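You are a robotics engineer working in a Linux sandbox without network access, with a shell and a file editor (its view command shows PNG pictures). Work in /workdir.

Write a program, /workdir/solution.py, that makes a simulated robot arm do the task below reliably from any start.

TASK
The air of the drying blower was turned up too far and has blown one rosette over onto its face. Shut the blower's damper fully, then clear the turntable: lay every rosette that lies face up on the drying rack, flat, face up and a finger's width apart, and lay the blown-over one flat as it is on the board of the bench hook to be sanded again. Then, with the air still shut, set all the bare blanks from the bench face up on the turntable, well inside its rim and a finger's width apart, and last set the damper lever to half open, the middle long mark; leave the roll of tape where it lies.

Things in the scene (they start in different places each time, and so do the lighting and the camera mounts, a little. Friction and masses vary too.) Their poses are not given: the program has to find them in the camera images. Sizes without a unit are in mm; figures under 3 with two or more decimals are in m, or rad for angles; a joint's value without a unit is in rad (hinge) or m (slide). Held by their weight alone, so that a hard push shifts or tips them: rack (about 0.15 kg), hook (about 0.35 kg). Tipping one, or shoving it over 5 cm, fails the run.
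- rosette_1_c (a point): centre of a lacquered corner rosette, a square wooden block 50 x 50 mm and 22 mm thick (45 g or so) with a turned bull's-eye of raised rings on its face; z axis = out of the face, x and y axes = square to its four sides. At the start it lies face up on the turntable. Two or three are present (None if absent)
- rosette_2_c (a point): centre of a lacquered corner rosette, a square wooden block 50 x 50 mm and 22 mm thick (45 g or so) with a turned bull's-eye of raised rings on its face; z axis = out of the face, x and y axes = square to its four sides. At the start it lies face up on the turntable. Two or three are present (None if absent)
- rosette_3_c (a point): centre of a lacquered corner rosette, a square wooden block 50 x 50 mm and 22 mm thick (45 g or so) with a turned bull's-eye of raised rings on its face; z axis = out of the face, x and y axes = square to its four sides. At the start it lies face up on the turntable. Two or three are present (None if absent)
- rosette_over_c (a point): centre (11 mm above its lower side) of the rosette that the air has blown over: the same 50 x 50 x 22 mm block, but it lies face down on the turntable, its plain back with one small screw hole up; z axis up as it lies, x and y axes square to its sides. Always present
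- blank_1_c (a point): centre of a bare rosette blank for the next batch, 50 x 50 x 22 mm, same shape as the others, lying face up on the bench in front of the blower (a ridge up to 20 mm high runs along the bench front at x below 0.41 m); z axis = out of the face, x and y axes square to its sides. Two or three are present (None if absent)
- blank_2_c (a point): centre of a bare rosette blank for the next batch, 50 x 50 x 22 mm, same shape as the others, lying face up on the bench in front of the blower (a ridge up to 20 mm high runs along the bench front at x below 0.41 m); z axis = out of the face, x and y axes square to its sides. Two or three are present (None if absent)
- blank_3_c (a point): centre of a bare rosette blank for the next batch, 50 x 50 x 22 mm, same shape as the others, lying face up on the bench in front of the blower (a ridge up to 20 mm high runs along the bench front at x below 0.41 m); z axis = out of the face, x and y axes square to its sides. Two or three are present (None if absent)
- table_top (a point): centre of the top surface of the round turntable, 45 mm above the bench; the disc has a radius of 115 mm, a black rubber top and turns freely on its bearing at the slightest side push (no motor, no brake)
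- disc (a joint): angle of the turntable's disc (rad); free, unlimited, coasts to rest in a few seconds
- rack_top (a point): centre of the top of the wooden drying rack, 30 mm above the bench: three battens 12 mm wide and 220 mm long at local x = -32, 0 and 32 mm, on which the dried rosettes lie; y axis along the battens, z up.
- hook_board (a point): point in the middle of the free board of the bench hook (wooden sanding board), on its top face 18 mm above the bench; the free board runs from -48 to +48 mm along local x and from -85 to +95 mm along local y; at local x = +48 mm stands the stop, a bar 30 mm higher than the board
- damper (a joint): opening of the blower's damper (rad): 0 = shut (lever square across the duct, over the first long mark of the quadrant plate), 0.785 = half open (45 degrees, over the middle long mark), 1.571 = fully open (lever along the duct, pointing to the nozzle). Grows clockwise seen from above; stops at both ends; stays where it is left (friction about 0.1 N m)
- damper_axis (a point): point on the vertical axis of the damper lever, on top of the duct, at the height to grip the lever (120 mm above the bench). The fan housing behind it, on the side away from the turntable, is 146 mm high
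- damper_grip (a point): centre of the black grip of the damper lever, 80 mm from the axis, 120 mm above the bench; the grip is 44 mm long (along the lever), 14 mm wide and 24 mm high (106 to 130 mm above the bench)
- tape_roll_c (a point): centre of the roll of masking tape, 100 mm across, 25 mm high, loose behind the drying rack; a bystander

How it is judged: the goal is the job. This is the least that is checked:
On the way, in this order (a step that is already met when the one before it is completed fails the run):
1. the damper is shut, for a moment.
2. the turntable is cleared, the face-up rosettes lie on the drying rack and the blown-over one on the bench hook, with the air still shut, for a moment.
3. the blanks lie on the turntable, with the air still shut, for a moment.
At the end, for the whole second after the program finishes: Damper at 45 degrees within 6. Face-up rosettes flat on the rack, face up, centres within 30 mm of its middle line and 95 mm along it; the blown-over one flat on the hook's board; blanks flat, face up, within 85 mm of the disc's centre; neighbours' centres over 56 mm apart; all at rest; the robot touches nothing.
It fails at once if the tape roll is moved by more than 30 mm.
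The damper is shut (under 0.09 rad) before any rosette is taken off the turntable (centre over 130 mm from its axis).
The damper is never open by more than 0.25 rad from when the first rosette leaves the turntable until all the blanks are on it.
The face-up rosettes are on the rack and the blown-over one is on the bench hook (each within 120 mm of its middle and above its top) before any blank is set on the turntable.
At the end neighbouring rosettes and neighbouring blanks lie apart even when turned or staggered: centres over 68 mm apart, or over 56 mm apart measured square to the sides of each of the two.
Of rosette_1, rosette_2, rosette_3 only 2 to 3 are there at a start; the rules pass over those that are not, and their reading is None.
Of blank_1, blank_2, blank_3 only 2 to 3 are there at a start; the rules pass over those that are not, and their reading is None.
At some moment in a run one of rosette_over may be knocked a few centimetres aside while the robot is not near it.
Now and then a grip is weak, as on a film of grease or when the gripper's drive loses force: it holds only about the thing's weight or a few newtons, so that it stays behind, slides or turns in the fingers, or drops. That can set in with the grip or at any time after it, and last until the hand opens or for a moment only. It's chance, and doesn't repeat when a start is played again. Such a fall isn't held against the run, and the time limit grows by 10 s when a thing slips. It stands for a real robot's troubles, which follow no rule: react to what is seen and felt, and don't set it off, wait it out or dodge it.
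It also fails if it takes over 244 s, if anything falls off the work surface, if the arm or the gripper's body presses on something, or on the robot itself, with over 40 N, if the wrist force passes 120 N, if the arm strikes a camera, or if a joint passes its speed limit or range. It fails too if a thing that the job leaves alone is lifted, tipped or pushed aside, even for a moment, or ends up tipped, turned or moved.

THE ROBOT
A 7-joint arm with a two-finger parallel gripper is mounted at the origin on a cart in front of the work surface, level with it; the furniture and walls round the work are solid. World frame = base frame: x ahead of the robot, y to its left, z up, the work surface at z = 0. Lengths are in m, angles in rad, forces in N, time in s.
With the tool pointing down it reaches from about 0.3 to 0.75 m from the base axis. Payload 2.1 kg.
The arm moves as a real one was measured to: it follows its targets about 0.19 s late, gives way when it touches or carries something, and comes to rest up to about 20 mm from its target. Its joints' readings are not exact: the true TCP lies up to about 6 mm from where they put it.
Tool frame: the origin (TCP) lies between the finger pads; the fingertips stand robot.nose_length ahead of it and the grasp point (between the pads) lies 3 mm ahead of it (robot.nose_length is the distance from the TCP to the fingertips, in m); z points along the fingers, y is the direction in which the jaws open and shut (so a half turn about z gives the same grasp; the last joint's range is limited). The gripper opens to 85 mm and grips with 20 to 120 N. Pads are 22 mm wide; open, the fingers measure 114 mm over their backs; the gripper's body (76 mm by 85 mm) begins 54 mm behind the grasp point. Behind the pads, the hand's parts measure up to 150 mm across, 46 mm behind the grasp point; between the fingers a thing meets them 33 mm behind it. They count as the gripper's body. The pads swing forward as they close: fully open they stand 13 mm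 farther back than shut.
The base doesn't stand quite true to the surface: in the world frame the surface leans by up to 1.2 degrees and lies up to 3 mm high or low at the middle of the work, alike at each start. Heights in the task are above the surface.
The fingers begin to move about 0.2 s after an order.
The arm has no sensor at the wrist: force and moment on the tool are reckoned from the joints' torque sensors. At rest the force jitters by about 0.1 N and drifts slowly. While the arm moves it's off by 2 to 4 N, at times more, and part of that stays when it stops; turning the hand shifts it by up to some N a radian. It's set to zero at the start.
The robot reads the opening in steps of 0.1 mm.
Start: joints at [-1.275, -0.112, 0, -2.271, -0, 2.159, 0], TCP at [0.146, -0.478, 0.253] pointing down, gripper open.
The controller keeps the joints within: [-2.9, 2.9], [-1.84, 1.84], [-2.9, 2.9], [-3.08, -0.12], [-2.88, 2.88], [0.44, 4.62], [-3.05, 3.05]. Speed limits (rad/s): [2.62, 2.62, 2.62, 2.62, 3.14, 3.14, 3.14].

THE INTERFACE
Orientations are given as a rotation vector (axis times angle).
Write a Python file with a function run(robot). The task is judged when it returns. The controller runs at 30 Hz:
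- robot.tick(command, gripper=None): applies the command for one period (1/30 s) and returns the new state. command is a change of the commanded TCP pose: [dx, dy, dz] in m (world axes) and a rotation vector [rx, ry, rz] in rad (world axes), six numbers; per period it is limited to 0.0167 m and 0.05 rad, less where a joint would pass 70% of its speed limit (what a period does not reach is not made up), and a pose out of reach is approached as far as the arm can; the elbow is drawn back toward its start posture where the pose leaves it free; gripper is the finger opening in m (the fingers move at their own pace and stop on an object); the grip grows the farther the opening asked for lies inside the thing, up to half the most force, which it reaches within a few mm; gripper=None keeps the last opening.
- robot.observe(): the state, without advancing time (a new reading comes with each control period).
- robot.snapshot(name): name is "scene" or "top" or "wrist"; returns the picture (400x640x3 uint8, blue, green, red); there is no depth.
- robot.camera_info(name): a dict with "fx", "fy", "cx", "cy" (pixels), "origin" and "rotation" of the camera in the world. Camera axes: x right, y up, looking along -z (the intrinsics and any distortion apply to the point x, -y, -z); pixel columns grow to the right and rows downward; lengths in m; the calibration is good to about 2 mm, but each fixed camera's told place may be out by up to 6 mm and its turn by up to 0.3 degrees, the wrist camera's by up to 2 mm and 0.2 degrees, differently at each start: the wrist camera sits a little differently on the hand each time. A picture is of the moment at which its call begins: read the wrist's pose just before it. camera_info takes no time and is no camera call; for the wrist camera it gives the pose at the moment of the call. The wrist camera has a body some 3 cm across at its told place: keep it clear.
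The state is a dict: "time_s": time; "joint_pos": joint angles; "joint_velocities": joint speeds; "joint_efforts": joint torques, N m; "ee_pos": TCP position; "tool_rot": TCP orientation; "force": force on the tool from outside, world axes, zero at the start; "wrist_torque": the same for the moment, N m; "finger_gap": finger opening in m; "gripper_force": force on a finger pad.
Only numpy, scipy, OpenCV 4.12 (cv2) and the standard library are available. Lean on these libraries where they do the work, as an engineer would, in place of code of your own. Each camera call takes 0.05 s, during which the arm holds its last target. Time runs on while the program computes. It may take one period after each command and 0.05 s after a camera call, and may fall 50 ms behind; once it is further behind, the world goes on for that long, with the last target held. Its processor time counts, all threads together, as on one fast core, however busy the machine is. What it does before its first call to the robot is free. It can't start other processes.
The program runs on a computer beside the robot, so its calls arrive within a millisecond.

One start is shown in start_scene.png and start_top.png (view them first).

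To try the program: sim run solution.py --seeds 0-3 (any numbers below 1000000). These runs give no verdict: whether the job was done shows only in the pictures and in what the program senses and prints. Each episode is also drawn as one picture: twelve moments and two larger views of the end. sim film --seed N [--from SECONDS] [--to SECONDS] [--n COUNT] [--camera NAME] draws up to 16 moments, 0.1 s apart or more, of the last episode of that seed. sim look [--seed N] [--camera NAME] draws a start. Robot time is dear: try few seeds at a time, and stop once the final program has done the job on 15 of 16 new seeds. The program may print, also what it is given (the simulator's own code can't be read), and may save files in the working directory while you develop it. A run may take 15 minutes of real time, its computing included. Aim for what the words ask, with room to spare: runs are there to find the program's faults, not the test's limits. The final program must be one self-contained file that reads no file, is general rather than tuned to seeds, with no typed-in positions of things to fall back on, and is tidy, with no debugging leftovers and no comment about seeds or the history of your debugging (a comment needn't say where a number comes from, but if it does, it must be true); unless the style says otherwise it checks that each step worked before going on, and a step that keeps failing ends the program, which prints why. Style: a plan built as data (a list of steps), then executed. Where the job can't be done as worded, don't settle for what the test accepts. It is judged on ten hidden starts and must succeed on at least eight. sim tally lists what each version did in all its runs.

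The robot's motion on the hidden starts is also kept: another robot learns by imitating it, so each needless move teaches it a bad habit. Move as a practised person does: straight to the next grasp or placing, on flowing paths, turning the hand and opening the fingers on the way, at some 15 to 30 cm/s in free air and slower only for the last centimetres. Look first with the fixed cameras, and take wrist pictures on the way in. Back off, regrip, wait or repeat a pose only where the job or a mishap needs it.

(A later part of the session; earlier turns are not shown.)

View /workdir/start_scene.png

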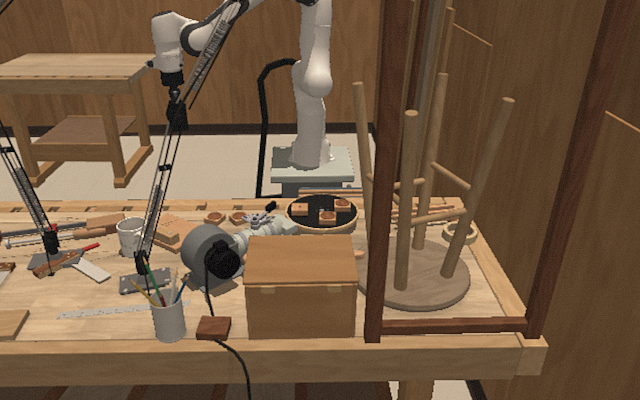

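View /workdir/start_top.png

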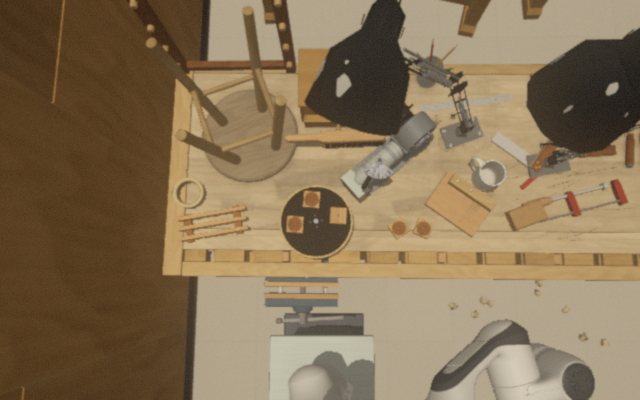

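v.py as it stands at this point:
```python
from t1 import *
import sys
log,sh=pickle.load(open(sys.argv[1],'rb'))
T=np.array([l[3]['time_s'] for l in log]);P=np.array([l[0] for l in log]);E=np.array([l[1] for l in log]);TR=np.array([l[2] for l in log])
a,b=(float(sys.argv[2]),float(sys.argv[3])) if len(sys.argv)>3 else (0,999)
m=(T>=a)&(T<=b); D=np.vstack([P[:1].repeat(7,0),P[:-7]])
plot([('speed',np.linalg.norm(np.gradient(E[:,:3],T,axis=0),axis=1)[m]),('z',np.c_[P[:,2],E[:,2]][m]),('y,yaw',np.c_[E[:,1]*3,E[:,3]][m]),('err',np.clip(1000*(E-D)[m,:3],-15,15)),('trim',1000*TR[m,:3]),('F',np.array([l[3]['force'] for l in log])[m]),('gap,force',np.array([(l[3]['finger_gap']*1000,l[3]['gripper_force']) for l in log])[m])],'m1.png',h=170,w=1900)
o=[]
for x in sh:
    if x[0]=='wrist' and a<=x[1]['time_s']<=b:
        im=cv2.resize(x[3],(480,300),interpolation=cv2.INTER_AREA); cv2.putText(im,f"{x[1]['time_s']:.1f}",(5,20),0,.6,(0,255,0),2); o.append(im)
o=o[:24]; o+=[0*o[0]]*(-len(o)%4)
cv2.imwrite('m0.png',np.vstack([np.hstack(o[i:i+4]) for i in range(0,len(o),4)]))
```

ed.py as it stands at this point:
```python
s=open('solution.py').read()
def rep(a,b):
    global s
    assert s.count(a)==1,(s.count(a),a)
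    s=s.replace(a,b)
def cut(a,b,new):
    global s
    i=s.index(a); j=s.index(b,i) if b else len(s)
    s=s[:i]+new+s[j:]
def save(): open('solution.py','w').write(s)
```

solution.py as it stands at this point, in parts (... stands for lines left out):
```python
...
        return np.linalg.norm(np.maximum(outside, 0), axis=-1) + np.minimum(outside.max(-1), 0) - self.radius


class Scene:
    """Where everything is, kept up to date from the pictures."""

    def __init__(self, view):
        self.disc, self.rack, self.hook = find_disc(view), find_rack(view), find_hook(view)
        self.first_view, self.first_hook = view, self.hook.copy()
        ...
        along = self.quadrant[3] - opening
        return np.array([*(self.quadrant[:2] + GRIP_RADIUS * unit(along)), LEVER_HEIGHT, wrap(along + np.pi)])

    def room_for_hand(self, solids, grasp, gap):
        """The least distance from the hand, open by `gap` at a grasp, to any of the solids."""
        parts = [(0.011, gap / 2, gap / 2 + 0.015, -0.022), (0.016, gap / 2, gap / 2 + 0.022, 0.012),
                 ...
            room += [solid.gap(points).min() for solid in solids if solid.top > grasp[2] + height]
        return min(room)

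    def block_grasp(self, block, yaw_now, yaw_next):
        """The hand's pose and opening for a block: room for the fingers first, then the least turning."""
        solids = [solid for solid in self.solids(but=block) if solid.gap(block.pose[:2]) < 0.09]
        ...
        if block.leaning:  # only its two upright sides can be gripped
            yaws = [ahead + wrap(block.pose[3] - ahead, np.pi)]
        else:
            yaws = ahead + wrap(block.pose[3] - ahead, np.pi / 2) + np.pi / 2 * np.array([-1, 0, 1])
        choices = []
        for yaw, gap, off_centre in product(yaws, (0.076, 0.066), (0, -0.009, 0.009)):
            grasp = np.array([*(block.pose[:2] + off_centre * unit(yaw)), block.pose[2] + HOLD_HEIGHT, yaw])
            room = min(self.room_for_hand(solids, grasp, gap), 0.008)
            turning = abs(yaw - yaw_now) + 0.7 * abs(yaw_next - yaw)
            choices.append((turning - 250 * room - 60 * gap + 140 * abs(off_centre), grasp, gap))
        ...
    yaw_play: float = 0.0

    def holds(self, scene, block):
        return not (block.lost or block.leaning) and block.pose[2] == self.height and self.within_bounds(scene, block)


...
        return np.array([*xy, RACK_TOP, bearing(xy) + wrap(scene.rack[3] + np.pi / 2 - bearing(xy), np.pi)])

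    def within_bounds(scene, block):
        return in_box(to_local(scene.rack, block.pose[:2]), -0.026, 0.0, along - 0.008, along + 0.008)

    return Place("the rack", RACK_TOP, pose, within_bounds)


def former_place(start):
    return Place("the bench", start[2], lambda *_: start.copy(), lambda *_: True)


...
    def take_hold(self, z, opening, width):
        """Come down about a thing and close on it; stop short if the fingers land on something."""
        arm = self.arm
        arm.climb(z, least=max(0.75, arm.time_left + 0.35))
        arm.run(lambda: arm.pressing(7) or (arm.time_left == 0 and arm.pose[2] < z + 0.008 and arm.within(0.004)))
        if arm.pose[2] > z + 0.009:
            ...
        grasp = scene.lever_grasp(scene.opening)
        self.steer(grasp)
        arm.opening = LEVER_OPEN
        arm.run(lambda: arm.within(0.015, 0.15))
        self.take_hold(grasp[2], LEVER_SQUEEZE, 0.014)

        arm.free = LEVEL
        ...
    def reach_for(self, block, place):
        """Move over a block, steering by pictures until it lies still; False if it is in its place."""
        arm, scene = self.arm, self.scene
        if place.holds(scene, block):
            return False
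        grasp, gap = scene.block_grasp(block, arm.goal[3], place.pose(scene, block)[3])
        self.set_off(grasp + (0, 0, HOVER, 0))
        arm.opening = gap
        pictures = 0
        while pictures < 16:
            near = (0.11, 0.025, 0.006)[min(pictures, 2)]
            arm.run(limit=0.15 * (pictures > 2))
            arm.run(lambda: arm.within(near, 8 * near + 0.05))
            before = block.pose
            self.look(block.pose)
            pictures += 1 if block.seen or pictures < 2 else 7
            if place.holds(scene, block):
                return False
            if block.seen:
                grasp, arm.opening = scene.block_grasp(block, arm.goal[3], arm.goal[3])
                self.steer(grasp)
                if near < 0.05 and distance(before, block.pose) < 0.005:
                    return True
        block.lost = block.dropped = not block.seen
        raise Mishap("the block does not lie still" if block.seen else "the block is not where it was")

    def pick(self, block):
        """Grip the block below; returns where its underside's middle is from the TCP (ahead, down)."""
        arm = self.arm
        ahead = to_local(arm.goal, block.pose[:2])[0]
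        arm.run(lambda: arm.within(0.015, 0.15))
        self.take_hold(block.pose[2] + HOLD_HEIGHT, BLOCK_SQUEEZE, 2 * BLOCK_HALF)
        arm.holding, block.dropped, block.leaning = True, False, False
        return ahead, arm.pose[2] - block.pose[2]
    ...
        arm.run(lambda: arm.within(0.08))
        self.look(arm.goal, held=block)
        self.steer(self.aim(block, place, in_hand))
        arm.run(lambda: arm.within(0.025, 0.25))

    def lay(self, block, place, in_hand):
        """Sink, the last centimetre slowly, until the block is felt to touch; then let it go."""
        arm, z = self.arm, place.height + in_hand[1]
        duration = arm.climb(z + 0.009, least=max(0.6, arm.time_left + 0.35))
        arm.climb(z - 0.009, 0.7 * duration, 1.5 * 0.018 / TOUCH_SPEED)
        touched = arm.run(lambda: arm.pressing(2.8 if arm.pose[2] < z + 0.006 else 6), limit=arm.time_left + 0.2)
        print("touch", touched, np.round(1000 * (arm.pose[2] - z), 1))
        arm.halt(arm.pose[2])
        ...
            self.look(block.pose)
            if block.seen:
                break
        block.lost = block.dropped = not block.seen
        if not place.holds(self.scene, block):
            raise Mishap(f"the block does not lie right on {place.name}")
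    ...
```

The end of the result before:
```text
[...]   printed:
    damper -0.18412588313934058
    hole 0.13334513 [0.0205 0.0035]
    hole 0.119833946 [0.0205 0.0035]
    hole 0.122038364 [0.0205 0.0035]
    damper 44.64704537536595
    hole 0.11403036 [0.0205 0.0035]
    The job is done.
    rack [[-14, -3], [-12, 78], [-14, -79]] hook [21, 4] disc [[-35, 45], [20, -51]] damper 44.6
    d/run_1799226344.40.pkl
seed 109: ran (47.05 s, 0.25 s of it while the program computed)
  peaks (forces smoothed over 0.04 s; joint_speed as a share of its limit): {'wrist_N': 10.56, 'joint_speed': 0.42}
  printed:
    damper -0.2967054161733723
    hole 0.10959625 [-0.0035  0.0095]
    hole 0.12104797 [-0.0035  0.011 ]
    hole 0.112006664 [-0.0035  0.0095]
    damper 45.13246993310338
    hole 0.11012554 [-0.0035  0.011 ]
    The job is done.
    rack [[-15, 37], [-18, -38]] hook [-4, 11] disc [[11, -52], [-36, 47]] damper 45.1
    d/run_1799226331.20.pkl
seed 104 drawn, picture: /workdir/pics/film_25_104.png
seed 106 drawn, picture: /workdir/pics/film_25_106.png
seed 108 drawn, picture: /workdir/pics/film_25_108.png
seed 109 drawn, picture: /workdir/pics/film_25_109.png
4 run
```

```bash
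cd /workdir; grep "touch\|grip \[\|: done" log2.txt | sed -n 25,62p; python3 v.py d/run_1799226359.56.pkl 33 50
```

View /workdir/m1.png

View /workdir/m0.png

```text
    grip [-0.3  0.1 -2.9  1.5]
     60.8 s  set the damper half open: done
     61.0 s  come to rest: done
     61.0 s  inspect the bench hook: done
    grip [-0.7 -0.4 -3.3  0.5]
      6.9 s  shut the damper: done
    grip [-2.6  0.4 -1.2 -3.6]
    touch True 0.6
     13.8 s  lay rosette 1 on the rack: done
    grip [-2.5  0.8 -1.5 -3. ]
    touch True -0.1
     21.3 s  lay rosette 2 on the rack: done
    grip [-1.3  1.5 -3.6  4.3]
    touch True 0.1
     28.6 s  lay rosette 3 on the rack: done
    grip [-0.3  1.2 -2.4  4.9]
    touch True 2.7
     35.6 s  lay the blown-over rosette on the bench hook: done
    grip [-1.6  1.6 -0.8  1. ]
    touch True -0.6
     41.6 s  set blank 1 on the turntable: done
     41.7 s  inspect the bench hook: done
    grip [ 1.9  0.4 -0.2 -2.9]
    touch False -7.1
     48.1 s  set blank 2 on the turntable: done
     48.1 s  inspect the bench hook: done
    grip [ 0.4  0.1 -3.   2.5]
     53.3 s  set the damper half open: done
     53.6 s  come to rest: done
     53.6 s  inspect the bench hook: done
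    grip [-1.  -0.1 -3.2  0.1]
      6.8 s  shut the damper: done
    grip [-2.6  0.5 -1.3 -1.4]
    touch True 0.3
     13.4 s  lay rosette 1 on the rack: done
    grip [-2.6  0.5 -1.5 -3.3]
    touch True -0.3
     20.3 s  lay rosette 2 on the rack: done
```

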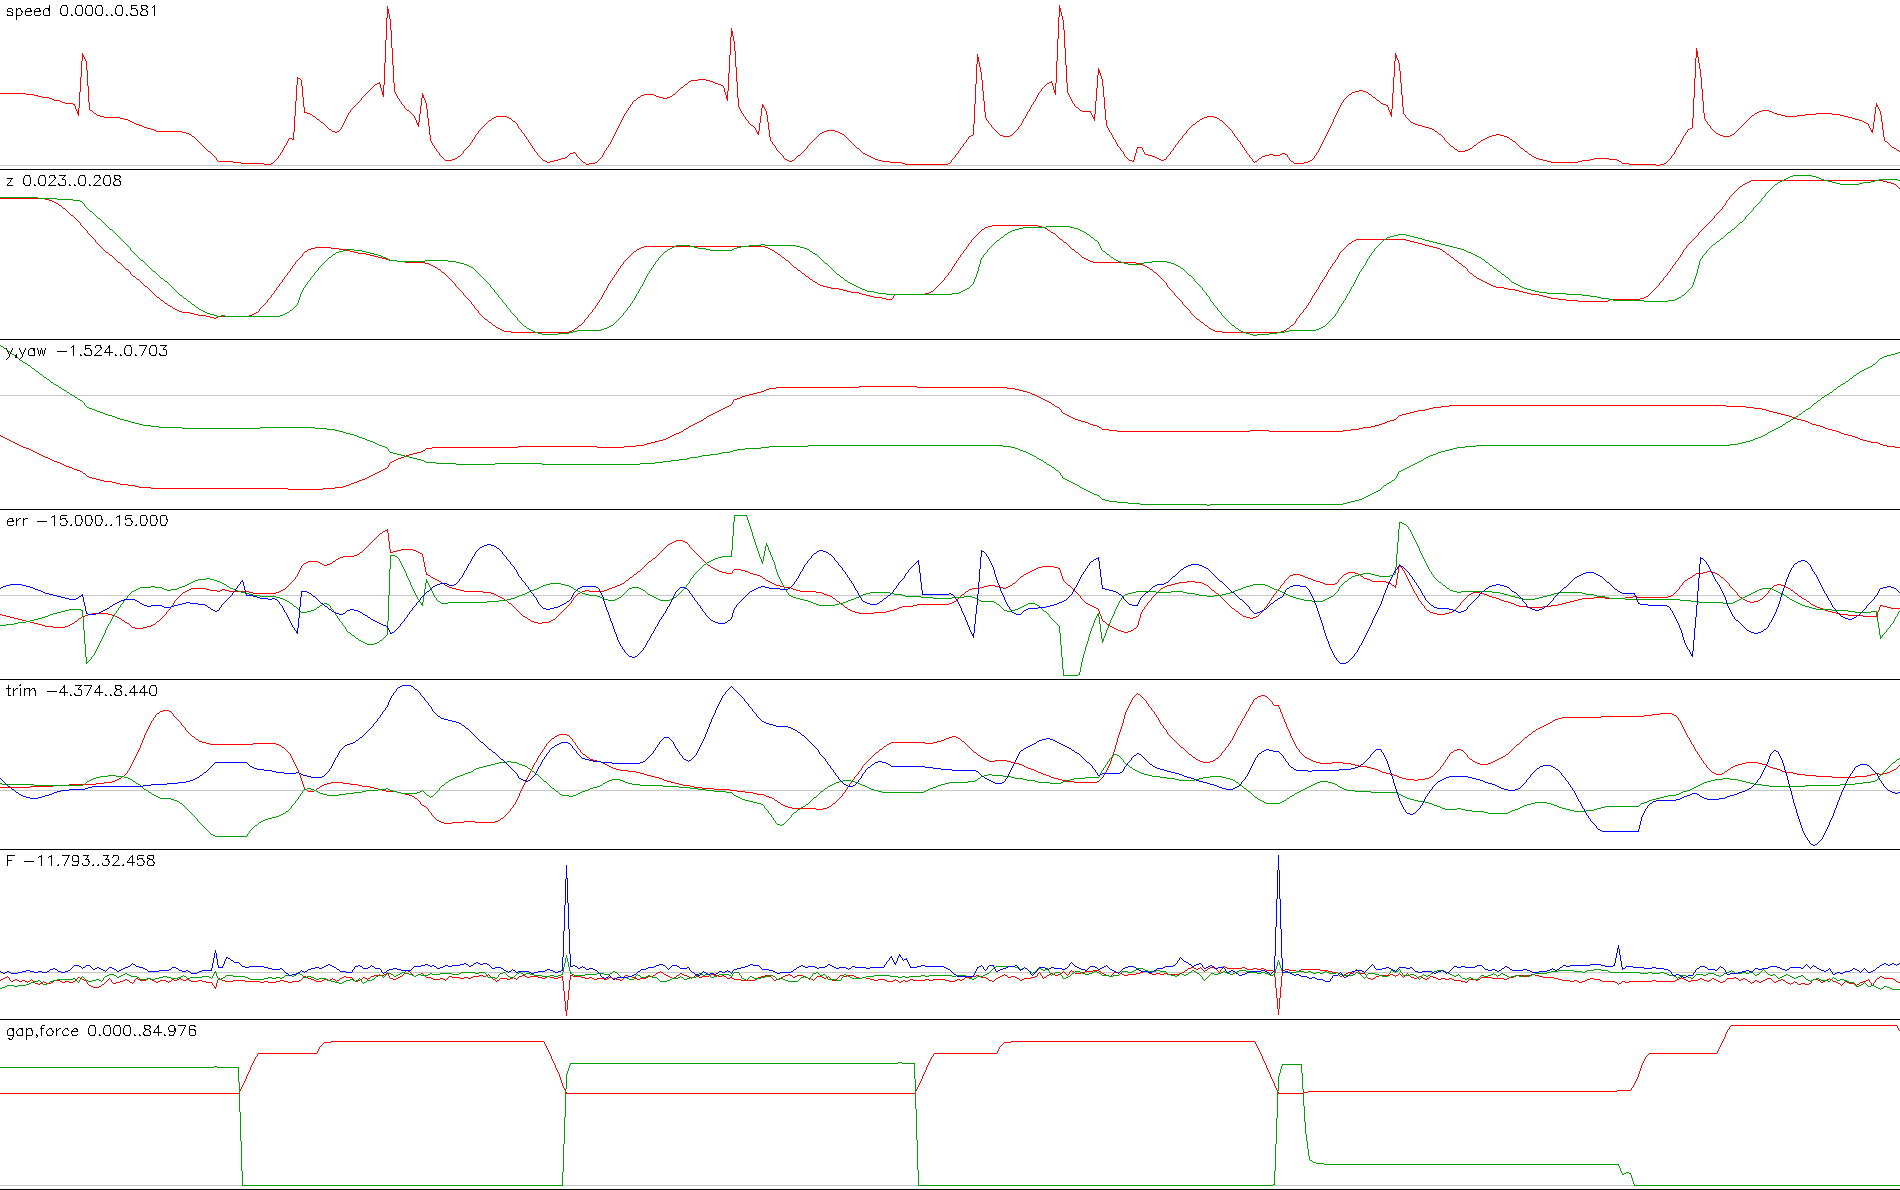

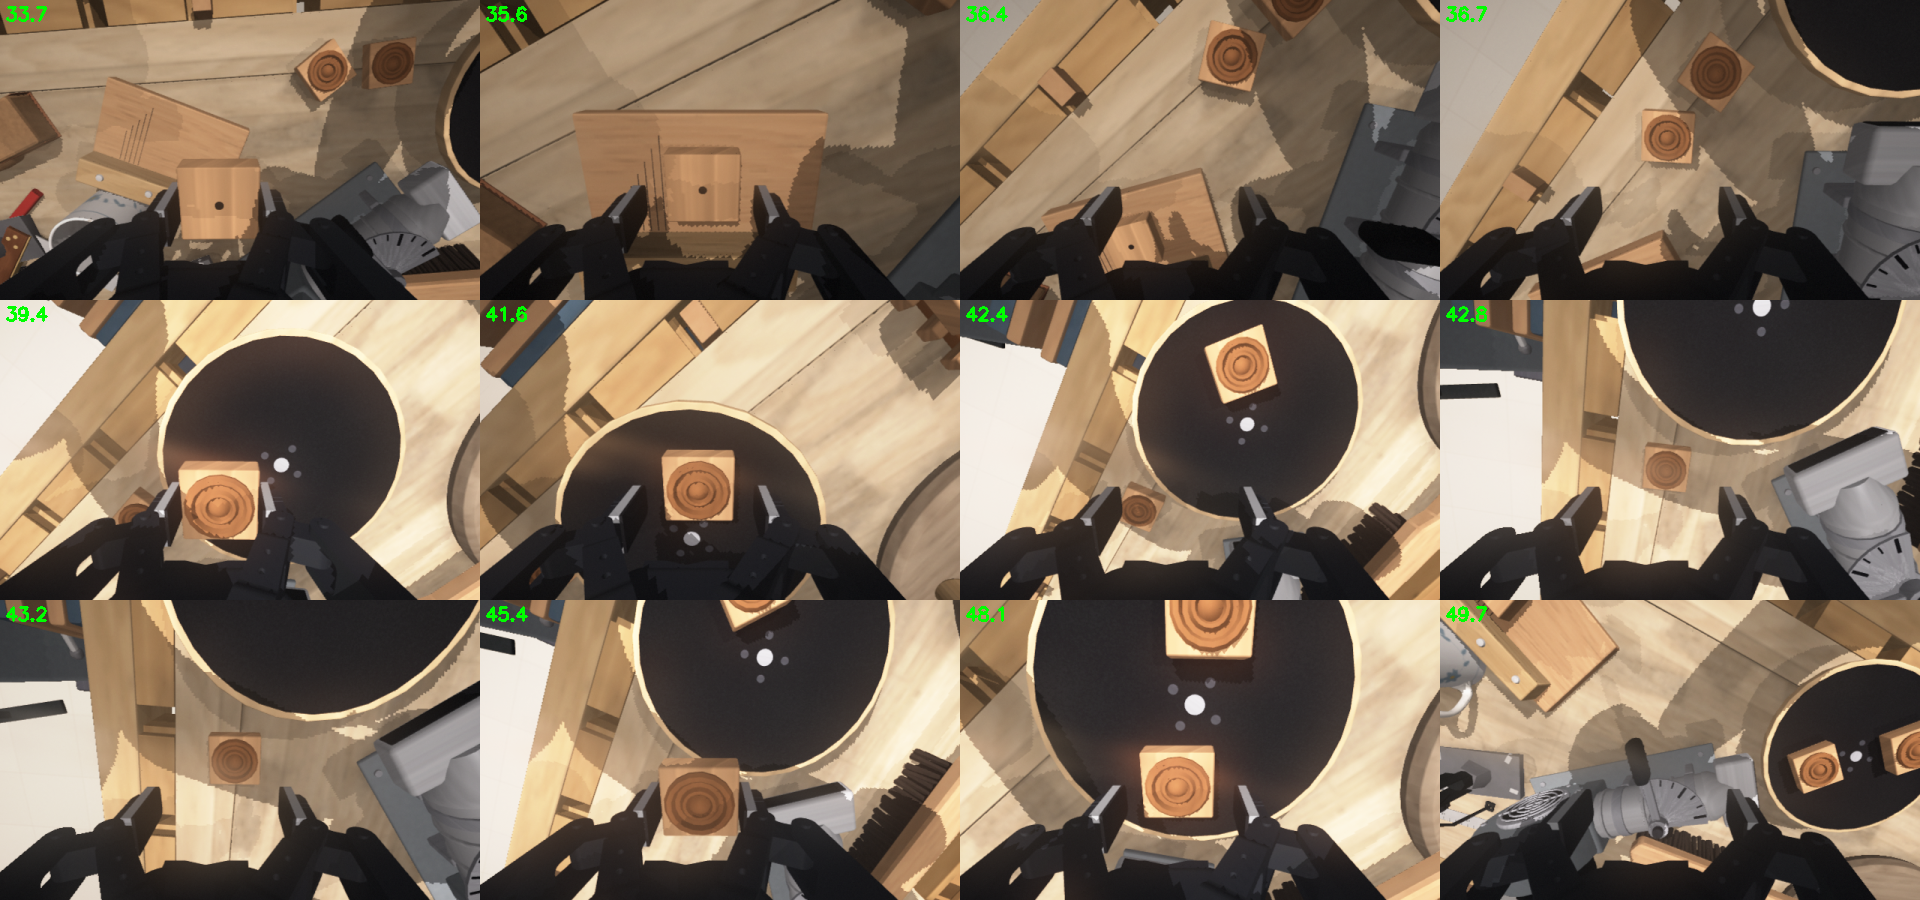

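```bash
cd /workdir; python3 - <<'E'
from ed import *
import ed,re
ed.s=re.sub(r'\n *print\("(quadrant|grip edge|grip|hole|touch|damper|REGAIN)"[^\n]*','',ed.s)
rep("touched = arm.run(","arm.run(")
rep("arm.climb(z - 0.009, 0.7 * duration, 1.5 * 0.018 / TOUCH_SPEED)","arm.climb(z - 0.007, 0.7 * duration, 1.5 * 0.016 / TOUCH_SPEED)")
rep("near = (0.11, 0.025, 0.006)","near = (0.11, 0.032, 0.006)")
rep('''        arm.run(lambda: arm.within(0.015, 0.15))
        self.take_hold(block''','''        self.take_hold(block''')
rep('''        arm.run(lambda: arm.within(0.015, 0.15))
        self.take_hold(grasp''','''        self.take_hold(grasp''')
rep("        arm.climb(z, least=max(0.75,","        arm.run(lambda: arm.within(0.028, 0.25))\n        arm.climb(z, least=max(0.75,")
rep("arm.within(0.025, 0.25))\n\n    def lay","arm.within(0.035, 0.3))\n\n    def lay")
rep("not (block.lost or block.leaning) and block.pose[2] == self.height and self.within_bounds(scene, block)","not (block.lost or block.dropped) and block.pose[2] == self.height and self.within_bounds(scene, block)")
rep("along - 0.008, along + 0.008","along - 0.009, along + 0.009")
rep('''            yaws = ahead + wrap(block.pose[3] - ahead, np.pi / 2) + np.pi / 2 * np.array([-1, 0, 1])
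''','''            turns = wrap(block.pose[3] - ahead, np.pi / 2) + np.pi / 2 * np.array([-1, 0, 1])
            yaws = ahead + turns[np.abs(turns) < 2.1]
''')
a=ed.s.index("    def room_for_hand"); b=ed.s.index("    def block_grasp")
body=ed.s[a:b]; ed.s=ed.s[:a]+ed.s[b:]
body="\n".join(l[4:] for l in body.rstrip().split("\n")).replace("self, ","")
rep("class Scene:",body+"\n\n\nclass Scene:")
rep("self.room_for_hand","room_for_hand")
rep('''        if place.holds(scene, block):
            return False
        grasp, gap''','''        grasp, gap''')
cut("        pictures = 0\n","        block.lost = block.dropped = not block.seen\n        raise",'''        for number, near in enumerate([0.11, 0.032] + [0.006] * 20):
            if number > 2:  # the turntable may still be coasting
                arm.run(limit=0.2)
            arm.run(lambda: arm.within(near, 8 * near + 0.05))
            before = block.pose
            self.look(block.pose)
            if place.holds(scene, block):
                return False
            if block.seen:
                grasp, arm.opening = scene.block_grasp(block, arm.goal[3], arm.goal[3])
                self.steer(grasp)
                if number > 0 and distance(before, block.pose) < (0.006 if number < 3 else 0.002):
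                    return True
            elif number > 2:
                break
''')
rep("    return Place(\"the bench\", start[2]","    return Place(\"the bench\", start[2]")
save()
E
awk 'length>120{print FILENAME": "FNR": "length}' solution.py; sed -n '1,/^# -* moving the arm/p' solution.py | sed -n '225,$p'
```

```text
solution.py: 435: 121
solution.py: 482: 121
solution.py: 491: 121
solution.py: 588: 121
solution.py: 1089: 124
        lever, ray = xy - pose[:2], (xy - view.origin[:2]) / (view.origin[2] - z)[:, None]
        slope = np.c_[normal, np.sum(ray * normal, 1), lever[:, 0] * normal[:, 1] - lever[:, 1] * normal[:, 0]]
        slope, offset = slope[usable][:, free], (steps[peak + 2] + between * pixel / 2)[usable]
        weight = np.ones(len(offset))
        for scale in np.geomspace(max(reach, pixel), 0.6 * pixel, 6):
            change = np.linalg.lstsq(slope * weight[:, None], offset * weight, rcond=1e-3)[0]
            miss = offset - slope @ change
            weight = 1 / np.sqrt(1 + (miss / scale) ** 2)
        pose[free] += change
    return pose, np.sum(np.abs(miss) < max(0.8 * pixel, 0.001)) / len(edge)


# ---------------------------------------------------------------- finding the fixtures

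XY, XYZ, XY_YAW, YAW = (0, 1), (0, 1, 2), (0, 1, 3), (3,)
DISC_EDGE = circle_edge(RUBBER_RADIUS, 90)
RING_EDGE = circle_edge(RING_RADIUS, 48)
BLOCK_EDGE = box_edge(-BLOCK_HALF, BLOCK_HALF, -BLOCK_HALF, BLOCK_HALF, (12, 12, 12, 12))
RACK_EDGE = np.vstack([box_edge(x - 0.006, x + 0.006, -0.11, 0.11, (4, 16, 4, 16)) for x in (-0.032, 0, 0.032)])
HOOK_EDGE = box_edge(-0.048, 0.048, -0.085, 0.095, (12, 0, 12, 20))
GRIP_EDGE = box_edge(0.062, 0.098, -0.007, 0.007, (14, 0, 14, 0))
BENCH = ((0.60, 0.0), (0.24, 0.64))  # centre and half size of the area searched


def fit_disc(view, pose):
    return fit_edge(view, -view.wood, DISC_EDGE, pose, (0.014, 0.006, 0.003), XY)


def fit_rack(view, pose):
    return fit_edge(view, view.warm, RACK_EDGE, pose, (0.010, 0.005, 0.003), XY_YAW, 0.008)


def fit_hook(view, pose):
    return fit_edge(view, view.warm, HOOK_EDGE, pose, (0.012, 0.006, 0.003), XY_YAW, HOOK_TOP)


def bench_plan(view, z, step, reach=REACH):
    """How much warmer in colour than the bare bench each place within reach is, from -1 to 1."""
    points = grid(*BENCH, step)
    warm, _ = view.sample(view.warm, points, z)
    within = (points[..., 0] > RIDGE_X) & (np.linalg.norm(points, axis=-1) < reach)
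    return np.clip((warm - np.median(warm[within])) / 0.13, -1, 1) * within, points


def sure_of(name, pose, found):
    if found < 0.4:
        raise Mishap(f"the top camera does not show the {name}")
    return pose


def find_disc(view):
    def rim(xy):
        radius = np.linalg.norm(xy, axis=-1)
        return -contrast((radius > 0.092) & (radius < 0.105), (radius > 0.109) & (radius < 0.123))

    points = grid(*BENCH, 0.004)
    light, _ = view.sample(view.light, points, DISC_TOP)
    _, xy, _ = match(light - light.mean(), points, rim, 0.125, [0.0])[0]
    # Blur makes the black disc look small; leaving its height free absorbs that.
    pose = sure_of("turntable", *fit_edge(view, -view.wood, DISC_EDGE, (*xy, DISC_TOP, 0), (0.01, 0.005), XYZ))
    return np.array([*view.along_ray(pose[:2], pose[2], DISC_TOP), DISC_TOP, 0])


def find_rack(view):
    def slats(xy):
        x, y = np.abs(xy[..., 0]), np.abs(xy[..., 1])
        battens = ((x < 0.006) | (np.abs(x - 0.032) < 0.006)) & (y < 0.11)
        cross_pieces = (x < 0.038) & (np.abs(y - 0.08) < 0.01)
        return contrast(battens | cross_pieces, (x < 0.038) & (y < 0.125))

    points = grid(*BENCH, 0.004)
    warm, _ = view.sample(view.warm, points, RACK_TOP)
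    strips = np.minimum(cv2.morphologyEx(warm, cv2.MORPH_TOPHAT, round_kernel(9)), 0.2)
    _, xy, yaw = match(strips, points, slats, 0.13, np.radians(np.arange(-88, 90, 4)))[0]
    return sure_of("rack", *fit_rack(view, (*xy, RACK_TOP, yaw)))


def find_hook(view):
    def board(xy):
        return contrast(in_box(xy, -0.048, 0.08, -0.085, 0.095), in_box(xy, -0.068, 0.1, -0.105, 0.115))

    plan, points = bench_plan(view, HOOK_TOP, 0.006, REACH + 0.1)
    matches = match(np.maximum(plan, 0), points, board, 0.16, np.radians(np.arange(-90, 90, 6)))
    fits = [fit_hook(view, (*xy, HOOK_TOP, yaw)) for _, xy, yaw in matches[:8]]
    return sure_of("bench hook", *max(fits, key=lambda fit: fit[1]))


def find_quadrant(view, disc):
    """The quadrant's rough pose (on the lever's axis, x toward 'shut'), from the grey blower."""
    def blower(xy):
        return -contrast(in_box(xy, -0.044, 0.056, -0.1205, 0.13), in_box(xy, -0.064, 0.076, -0.1405, 0.13))

    plan, points = bench_plan(view, 0.04, 0.004, REACH + 0.15)
    plan = np.minimum(plan, 0) * (np.linalg.norm(points - disc[:2], axis=-1) > DISC_RADIUS)
    _, xy, _ = match(plan, points, blower, 0.165, np.radians(np.arange(0, 360, 12)))[0]
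    aimed = bearing(disc[:2] - xy) + np.pi / 2
    score, xy, yaw = match(plan, points, blower, 0.165, aimed + np.radians(np.arange(-30, 31, 2)))[0]
    return sure_of("blower", np.array([*xy, QUADRANT_TOP, yaw]), score)


def fit_quadrant(view, pose):
    """The quadrant's pose from its black marks in a wrist picture, or None."""
    marks = np.vstack([np.arange(0.0415 if k % 3 == 0 else 0.0475, 0.053, 0.002)[:, None] * unit(-k * np.pi / 12)
                       for k in range(7)])
    middle = marks.mean(0)
    thin_and_dark = np.minimum(cv2.morphologyEx(view.light, cv2.MORPH_BLACKHAT, np.ones((7, 7))), 1)
    best = np.array([*to_world(pose, middle), pose[3]])
    for half, step, turn, blur in [(0.018, 0.001, 0.08, 1.2), (0.002, 0.0004, 0.03, 0.7)]:
        channel = cv2.GaussianBlur(thin_and_dark, (0, 0), blur) * view.clear
        places, yaws = grid(best, half, step).reshape(-1, 1, 2), best[2] + np.linspace(-turn, turn, 5)
        scores = np.array([view.sample(channel, places + np.float32(turned(marks - middle, yaw)), pose[2])[0].mean(1)
                           for yaw in yaws])
        which, where = np.unravel_index(scores.argmax(), scores.shape)
        best = np.array([*places[where, 0], yaws[which]])
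    return np.array([*(best[:2] - turned(middle, best[2])), pose[2], best[2]]) if scores.max() > 0.28 else None


def find_grip(view, quadrant):
    """The damper's rough opening: where about the axis the picture is darker than to either side."""
    angles = np.radians(np.arange(-25, 116))
    points = quadrant[:2] + np.linspace(0.070, 0.094, 9)[:, None, None] * unit(quadrant[3] - angles)
    light, clear = view.sample(view.light, points, GRIP_MIDDLE)
    light = ndimage.uniform_filter1d(light.mean(0), 5)
    beside = np.minimum(light[:-26], light[26:])
    darkness = beside - 2 * light[13:-13]
    return angles[13 + np.where(clear.mean(0)[13:-13] > 0.7, darkness, -np.inf).argmax()]


def fit_grip(view, quadrant):
    """The damper's opening from the outline of its black grip in a wrist picture, or None."""
    # The grip is rounded above and below; its flat sides run 5 mm up and down from its middle.
    lever = (*quadrant[:2], GRIP_MIDDLE + 0.005, quadrant[3] - find_grip(view, quadrant))
    lever, found = fit_edge(view, -view.light, GRIP_EDGE, lever, (0.005, 0.003), YAW, 0.010)
    return quadrant[3] - lever[3] if found > 0.5 else None


# ---------------------------------------------------------------- finding the blocks

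@dataclass(eq=False)
class Block:
    pose: np.ndarray  # of the middle of its underside
    face_up: bool
    seen: bool = True  # in the latest picture
    leaning: bool = False  # then its yaw points down its slope
    lost: bool = False  # its pose is only a guess
    dropped: bool = False  # it may have fallen anywhere near, and any way up


def block_yaw(view, xy, top, on_rubber):
    """The yaw of the square whose top face is centred on (xy, top), and how much of it shows."""
    channel = view.wood if on_rubber else view.warm
    yaws = np.radians(np.arange(0, 90, 3))
    edges = [outline(view, BLOCK_EDGE, np.array([*xy, top, yaw]), BODY_HIGH) for yaw in yaws]
    points, heights, normals = (np.array(part) for part in zip(*edges))

    def step_across(values, z):
        (inner, _), (outer, clear) = (view.sample(values, points + k * normals, z) for k in (-0.002, 0.002))
        return (inner - outer) * clear

    colour = np.clip(step_across(channel, heights), -0.1, 0.3 if on_rubber else 0.1)
    shading = np.minimum(np.abs(step_across(view.light, top)), 0.15)
    yaw = yaws[np.sum(colour + 0.3 * shading, 1).argmax()]
    fitted, found = fit_edge(view, channel, BLOCK_EDGE, (*xy, top, yaw), (0.002,), YAW, BODY_HIGH)
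    return fitted[3] if found > 0.5 else yaw


def leaning_block(view, xy, top, redness, support):
    """A face-up block that leans on something, from the ellipse of its bull's-eye, or None."""
    points = grid(xy, 0.04, 0.001)
    red, clear = view.sample(view.red, points, top)
    labels, _ = ndimage.label(cv2.morphologyEx(np.uint8(red > redness - 0.07), cv2.MORPH_OPEN, round_kernel(7)))
    eye = ndimage.binary_fill_holes(labels == labels[40, 40])
    if not labels[40, 40] or not clear[eye].all():
        return None
    rays = np.c_[points[eye], np.full(eye.sum(), top)] - view.origin
    rays /= np.linalg.norm(rays, axis=1)[:, None]
    variances, axes = np.linalg.eigh(np.cov(rays.T))
    minor, major = 2 * np.sqrt(variances[1:])
    sight = rays.mean(0) / np.linalg.norm(rays.mean(0))
    centre = view.origin + sight * RING_RADIUS / major
    squat = minor / major
    if abs(centre[2] - 0.035) > 0.035 or not 0.2 < squat < 0.98:
        return None
    # Two tilts give the same ellipse; a leaning block faces away from what props it up.
    normals = [side * np.sqrt(1 - squat ** 2) * axes[:, 1] - squat * sight for side in (-1, 1)]
    normal = max(normals, key=lambda n: support(centre[:2] - 0.04 * unit(bearing(n))) + 0.01 * n[2])
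    base = support(centre[:2] + 0.025 * unit(bearing(normal)))
    return Block(np.array([*(centre[:2] - 0.006 * normal[:2]), base, bearing(normal)]), True, leaning=True)


def spots(strength, least, points):
    labels, count = ndimage.label(strength > least)
    return [points[labels == label].mean(0) for label in range(1, count + 1)]


def find_face_up(view, centre, half, support, dropped=False):
    """Blocks that show their red-brown bull's-eye. support(xy) is the height that a thing lies at.

    If one has been dropped, it is also looked for leaning on something or lying on another.
    """
    points, z = grid(centre, half, 0.003), support(centre) + BODY_HIGH
    red, clear = view.sample(view.red, points, z)
    broad = cv2.morphologyEx(cv2.blur(red, (2, 2)) * clear, cv2.MORPH_OPEN, round_kernel(5 if dropped else 9))
    lumps = cv2.morphologyEx(broad, cv2.MORPH_TOPHAT, round_kernel(23))
    blocks = []
    for spot in spots(lumps, np.maximum(0.09, 0.75 * cv2.dilate(lumps, round_kernel(11))), points):
        base = support(view.along_ray(spot, z, DISC_TOP + BODY_HIGH))
        top = base + BODY_HIGH
        xy = view.along_ray(spot, z, top)
        redness = np.median(view.sample(view.red, grid(xy, 0.009, 0.003), top)[0])
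        ring, found = fit_edge(view, np.maximum(view.red, redness - 0.13), RING_EDGE, (*xy, top, 0), (0.006, 0.003), XYZ)
        size = (view.origin[2] - top) / (view.origin[2] - ring[2])
        if found < 0.55 or not 0.75 < size < 1.25:
            if dropped and redness > np.percentile(red[clear], 50) + 0.15:
                blocks.append(leaning_block(view, xy, top, redness, support))
            continue
        if dropped and ring[2] > top + 0.013:
            base, top = base + BLOCK_HIGH, top + BLOCK_HIGH
        xy = view.along_ray(ring[:2], ring[2], top)
        yaw = block_yaw(view, xy, top, base == DISC_TOP)
        diagonals = unit(yaw + np.pi / 4 + np.pi / 2 * np.arange(4))
        corners, _ = view.sample(view.red, xy + 0.028 * diagonals[None], top)
        if np.sort(redness - corners[0])[1] > 0.08:
            blocks.append(Block(np.array([*xy, base, yaw]), True))
    return [block for block in blocks if block is not None]


def find_face_down(view, centre, half, support):
    """The block that shows the screw hole in its back, a black dot on wood, in a wrist picture."""
    points, z = grid(centre, half, 0.001), support(centre) + BLOCK_HIGH
    (light, clear), (warm, _) = (view.sample(channel, points, z) for channel in (view.light, view.warm))
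    light, warm = cv2.blur(light, (3, 3)), cv2.blur(warm, (3, 3))
    near, wide = (cv2.circle(np.zeros((2 * r + 1,) * 2, np.uint8), (r, r), r, 1) for r in (6, 14))
    dark = cv2.erode(light, near) - light
    grey = cv2.erode(warm, near) - warm
    wood = (cv2.erode(warm, wide, borderValue=0) > 0.08) & (cv2.erode(np.uint8(clear), near) > 0)
    strength = (dark + 2 * grey) * (wood & (dark > 0.12) & (grey > -0.05))
    spot = points.reshape(-1, 2)[strength.argmax()]
    if strength.max() < 0.38:
        return []
    spot = points[(strength > 0.6 * strength.max()) & (np.linalg.norm(points - spot, axis=-1) < 0.005)].mean(0)
    base = support(view.along_ray(spot, z, support(spot) + BLOCK_HIGH))
    xy = view.along_ray(spot, z, base + BLOCK_HIGH)
    return [Block(np.array([*xy, base, block_yaw(view, xy, base + BLOCK_HIGH, base == DISC_TOP)]), False)]


def find_blown_over(view, disc, others):
    """The plain block on the turntable in the top picture, which is too coarse to show the hole."""
    points = grid(disc, DISC_RADIUS, 0.002)
    light, _ = view.sample(view.light, points, DISC_TOP + BLOCK_HIGH)
    on_disc = np.linalg.norm(points - disc[:2], axis=-1) < RUBBER_RADIUS - 0.005
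    for block in others:
        on_disc &= np.linalg.norm(points - block.pose[:2], axis=-1) > 0.030
    rubber = np.median(light[on_disc])
    broad = cv2.morphologyEx(np.where(on_disc, light, rubber), cv2.MORPH_OPEN, round_kernel(11))
    labels, _ = ndimage.label(broad > max((rubber + broad.max()) / 2, rubber + 0.3))
    areas = np.bincount(labels.ravel(), minlength=2)[1:] * 0.002 ** 2
    xy = points[sure_of("blown-over rosette", labels == areas.argmax() + 1, areas.max() / (2 * BLOCK_HALF) ** 2)].mean(0)
    return Block(np.array([*xy, DISC_TOP, block_yaw(view, xy, DISC_TOP + BLOCK_HIGH, True)]), False)


def find_hole_on_hook(view, empty_view, hook):
    """Where over the hook's board the top picture shows a dark dot that the empty hook did not, or None."""
    points = to_world(hook, grid((-0.005, 0.005), (0.036, 0.078), 0.0015))

    def light(offset):
        now, before = (each.sample(each.light, points + offset, HOOK_TOP + BLOCK_HIGH)[0] for each in (view, empty_view))
        return np.array([now, now - before])

    dot = np.min(np.min([light(0.008 * unit(k * np.pi / 6)) for k in range(12)], 0) - light(0), 0)
    return points.reshape(-1, 2)[dot.argmax()] if dot.max() > 0.04 else None


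# ---------------------------------------------------------------- the scene

class Solid(NamedTuple):
    """An upright obstacle: a box about `centre` in the frame `pose`, grown by `radius`."""
    pose: np.ndarray
    centre: tuple
    half: tuple
    top: float
    radius: float = 0.0

    def gap(self, xy):
        outside = np.abs(to_local(self.pose, xy) - self.centre) - self.half
        return np.linalg.norm(np.maximum(outside, 0), axis=-1) + np.minimum(outside.max(-1), 0) - self.radius


def room_for_hand(solids, grasp, gap):
    """The least distance from the hand, open by `gap` at a grasp, to any of the solids."""
    parts = [(0.011, gap / 2, gap / 2 + 0.015, -0.022), (0.016, gap / 2, gap / 2 + 0.022, 0.012),
             (0.020, 0.03, 0.075, 0.030)]  # half width, inner and outer reach, underside above the TCP
    room = [np.inf]
    for width, inner, outer, height in parts:
        corners = [(x, side * y) for x in (-width, 0, width) for y in (inner, outer) for side in (-1, 1)]
        points = to_world(grasp, corners)
        room += [solid.gap(points).min() for solid in solids if solid.top > grasp[2] + height]
    return min(room)


class Scene:
    """Where everything is, kept up to date from the pictures."""

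    def __init__(self, view):
        self.disc, self.rack, self.hook = find_disc(view), find_rack(view), find_hook(view)
        self.first_view, self.first_hook = view, self.hook.copy()
        self.quadrant = find_quadrant(view, self.disc)
        self.opening = find_grip(view, self.quadrant)
        face_up = [block for block in find_face_up(view, *BENCH, self.support) if distance(block.pose, (0, 0)) < REACH]
        self.rosettes = [block for block in face_up if block.pose[2] == DISC_TOP]
        self.blanks = [block for block in face_up if block.pose[2] == 0 and block.pose[0] > RIDGE_X]
        if not (2 <= len(self.rosettes) <= 3 and 2 <= len(self.blanks) <= 3):
            raise Mishap(f"{len(self.rosettes)} face-up rosettes and {len(self.blanks)} blanks are seen")
        self.blown_over = find_blown_over(view, self.disc, self.rosettes)
        self.blocks = [*self.rosettes, self.blown_over, *self.blanks]
        self.top_error = None  # what the wrist camera adds to the top camera's positions

    def support(self, xy):
        """The height of what a block centred here would lie on."""
        if distance(xy, self.disc) < DISC_RADIUS:
            return DISC_TOP
        if in_box(to_local(self.rack, xy[:2]), -0.04, 0.04, -0.11, 0.11):
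            return RACK_TOP
        return HOOK_TOP if in_box(to_local(self.hook, xy[:2]), -0.048, 0.08, -0.085, 0.095) else 0.0

    def solids(self, but=None):
        lever = self.quadrant - (0, 0, 0, self.opening)
        return [Solid(np.zeros(4), (RIDGE_X - 0.05, 0), (0.05, 1), 0.020),
                Solid(self.disc, (0, 0), (0, 0), DISC_TOP, DISC_RADIUS),
                Solid(self.rack, (0, 0), (0.045, 0.11), RACK_TOP),
                Solid(self.hook, (0.016, 0.005), (0.064, 0.09), HOOK_TOP),
                Solid(self.hook, (0.064, 0.005), (0.016, 0.09), HOOK_TOP + 0.03),
                Solid(self.quadrant, (0, 0), (0.05, 0.125), 0.085),  # duct and nozzle
                Solid(self.quadrant, (0, 0.16), (0.06, 0.08), 0.146),  # fan housing
                Solid(self.quadrant, (0, 0), (0, 0), QUADRANT_TOP, 0.055),
                Solid(lever, (0.045, 0), (0.057, 0.01), GRIP_TOP),
                *(Solid(block.pose, (0, 0), (BLOCK_HALF, BLOCK_HALF), block.pose[2] + BLOCK_HIGH)
                  for block in self.blocks if block is not but)]

    def update_fixtures(self, view):
        """Refine what a wrist picture shows well; the first fix also shifts the top camera's layout."""
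        if distance(view.origin, self.disc) < 0.25:
            disc, found = fit_disc(view, self.disc)
            if found > 0.5:
                if self.top_error is None:
                    self.top_error = disc[:2] - self.disc[:2]
                    for pose in (self.rack, self.hook, *(block.pose for block in self.blocks)):
                        pose[:2] += self.top_error
                self.disc[:] = disc
        for pose, fit in ((self.rack, fit_rack), (self.hook, fit_hook)):
            if distance(view.origin, pose) < 0.22:
                fitted, found = fit(view, pose)
                if found > 0.55:
                    pose[:] = fitted

    def update_blocks(self, view, centre, half, held=None):
        """Pair the blocks seen round a centre with the known ones, nearest to nearest."""
        known = [block for block in self.blocks if block is not held]
        found = find_face_up(view, centre, half, self.support, any(block.dropped for block in known))
        if self.blown_over is not held and distance(self.blown_over.pose, centre) < half + 0.05:
            found += find_face_down(view, centre, half, self.support)
        for block in known:
            block.seen = False
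        cost = np.array([[distance(new.pose, old.pose) + (new.face_up != old.face_up) + (new.leaning and not old.dropped)
                          for old in known] for new in found]).reshape(len(found), len(known))
        for row, column in zip(*optimize.linear_sum_assignment(np.minimum(cost, 0.2))):
            if cost[row, column] < 0.2:
                old, new = known[column], found[row]
                old.pose, old.leaning, old.seen, old.lost = new.pose, new.leaning, True, False

    def update_hook_from_top(self, view):
        """Follow the blown-over rosette, which may get knocked after it has been laid down."""
        hook, found = fit_hook(view, self.first_hook)
        if found < 0.4:  # the arm hides it
            return
        hole = find_hole_on_hook(view, self.first_view, hook)
        if hole is not None:
            self.blown_over.pose[:2] = to_world(self.hook, to_local(hook, hole))
        self.blown_over.lost = hole is None

    def update_damper(self, view):
        """Whether a wrist picture shows the quadrant and the grip well enough to read the damper."""
        quadrant = fit_quadrant(view, self.quadrant)
        opening = None if quadrant is None else fit_grip(view, quadrant)
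        if opening is not None:
            self.quadrant, self.opening = quadrant, opening
        return opening is not None

    def lever_grasp(self, opening):
        """The hand's pose on the lever's grip, its camera looking in toward the quadrant."""
        along = self.quadrant[3] - opening
        return np.array([*(self.quadrant[:2] + GRIP_RADIUS * unit(along)), LEVER_HEIGHT, wrap(along + np.pi)])

    def block_grasp(self, block, yaw_now, yaw_next):
        """The hand's pose and opening for a block: room for the fingers first, then the least turning."""
        solids = [solid for solid in self.solids(but=block) if solid.gap(block.pose[:2]) < 0.09]
        ahead = bearing(block.pose)
        if block.leaning:  # only its two upright sides can be gripped
            yaws = [ahead + wrap(block.pose[3] - ahead, np.pi)]
        else:
            turns = wrap(block.pose[3] - ahead, np.pi / 2) + np.pi / 2 * np.array([-1, 0, 1])
            yaws = ahead + turns[np.abs(turns) < 2.1]
        choices = []
        for yaw, gap, off_centre in product(yaws, (0.076, 0.066), (0, -0.009, 0.009)):
            grasp = np.array([*(block.pose[:2] + off_centre * unit(yaw)), block.pose[2] + HOLD_HEIGHT, yaw])
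            room = min(room_for_hand(solids, grasp, gap), 0.008)
            turning = abs(yaw - yaw_now) + 0.7 * abs(yaw_next - yaw)
            choices.append((turning - 250 * room - 60 * gap + 140 * abs(off_centre), grasp, gap))
        return min(choices, key=lambda choice: choice[0])[1:]

    def heights_needed(self, path, but):
        """The lowest safe height of the TCP at each point of a level path."""
        needed = np.zeros(len(path))
        for solid in self.solids(but):
            above = np.interp(solid.gap(path), (0.055, 0.075, 0.10, 0.11), (0.05, 0.02, 0.0, -1))
            needed = np.maximum(needed, solid.top + above)
        return needed


# ---------------------------------------------------------------- places to lay blocks

class Place(NamedTuple):
    """Where to lay a block: pose(scene, block), how far its yaw may differ from that, and its bounds."""
    name: str
    height: float
    pose: Callable
    within_bounds: Callable
    yaw_play: float = 0.0

    def holds(self, scene, block):
        return not (block.lost or block.dropped) and block.pose[2] == self.height and self.within_bounds(scene, block)


def rack_place(along):
    """Square to the rack and bridging two battens, gripped across them."""
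    def pose(scene, _):
        xy = to_world(scene.rack, (-0.014, along))
        return np.array([*xy, RACK_TOP, bearing(xy) + wrap(scene.rack[3] + np.pi / 2 - bearing(xy), np.pi)])

    def within_bounds(scene, block):
        return in_box(to_local(scene.rack, block.pose[:2]), -0.026, 0.0, along - 0.009, along + 0.009)

    return Place("the rack", RACK_TOP, pose, within_bounds)


def hook_place():
    def pose(scene, _):
        return np.array([*to_world(scene.hook, (0, 0.005)), HOOK_TOP, scene.hook[3]])

    def within_bounds(scene, block):
        return in_box(to_local(scene.hook, block.pose[:2]), -0.021, 0.025, -0.055, 0.065)

    return Place("the bench hook", HOOK_TOP, pose, within_bounds)


def former_place(start):
    return Place("the bench", start[2], lambda *_: start.copy(), lambda *_: True)


def disc_place(count, radius=0.056):
    """On a ring about the hub, evenly spaced from the blanks there now, however the disc has turned."""
    def others(scene, block):
        return [other.pose[:2] for other in scene.blanks if other is not block and other.pose[2] == DISC_TOP]

    def pose(scene, block):
        ring = scene.disc[:2] + radius * unit(np.radians(np.arange(0, 360, 3)))
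        room = np.full(len(ring), 2 * radius * np.sin(np.pi / count))
        for xy in others(scene, block):
            room = np.minimum(room, np.linalg.norm(ring - xy, axis=1))
        from_blower = np.linalg.norm(ring - scene.quadrant[:2], axis=1)
        return np.array([*ring[np.argmax(room + 0.05 * from_blower)], DISC_TOP, 0.0])

    def within_bounds(scene, block):
        return (distance(block.pose, scene.disc) < 0.072
                and all(distance(block.pose, xy) > 0.078 for xy in others(scene, block)))

    return Place("the turntable", DISC_TOP, pose, within_bounds, yaw_play=0.7)


# ---------------------------------------------------------------- moving the arm
```

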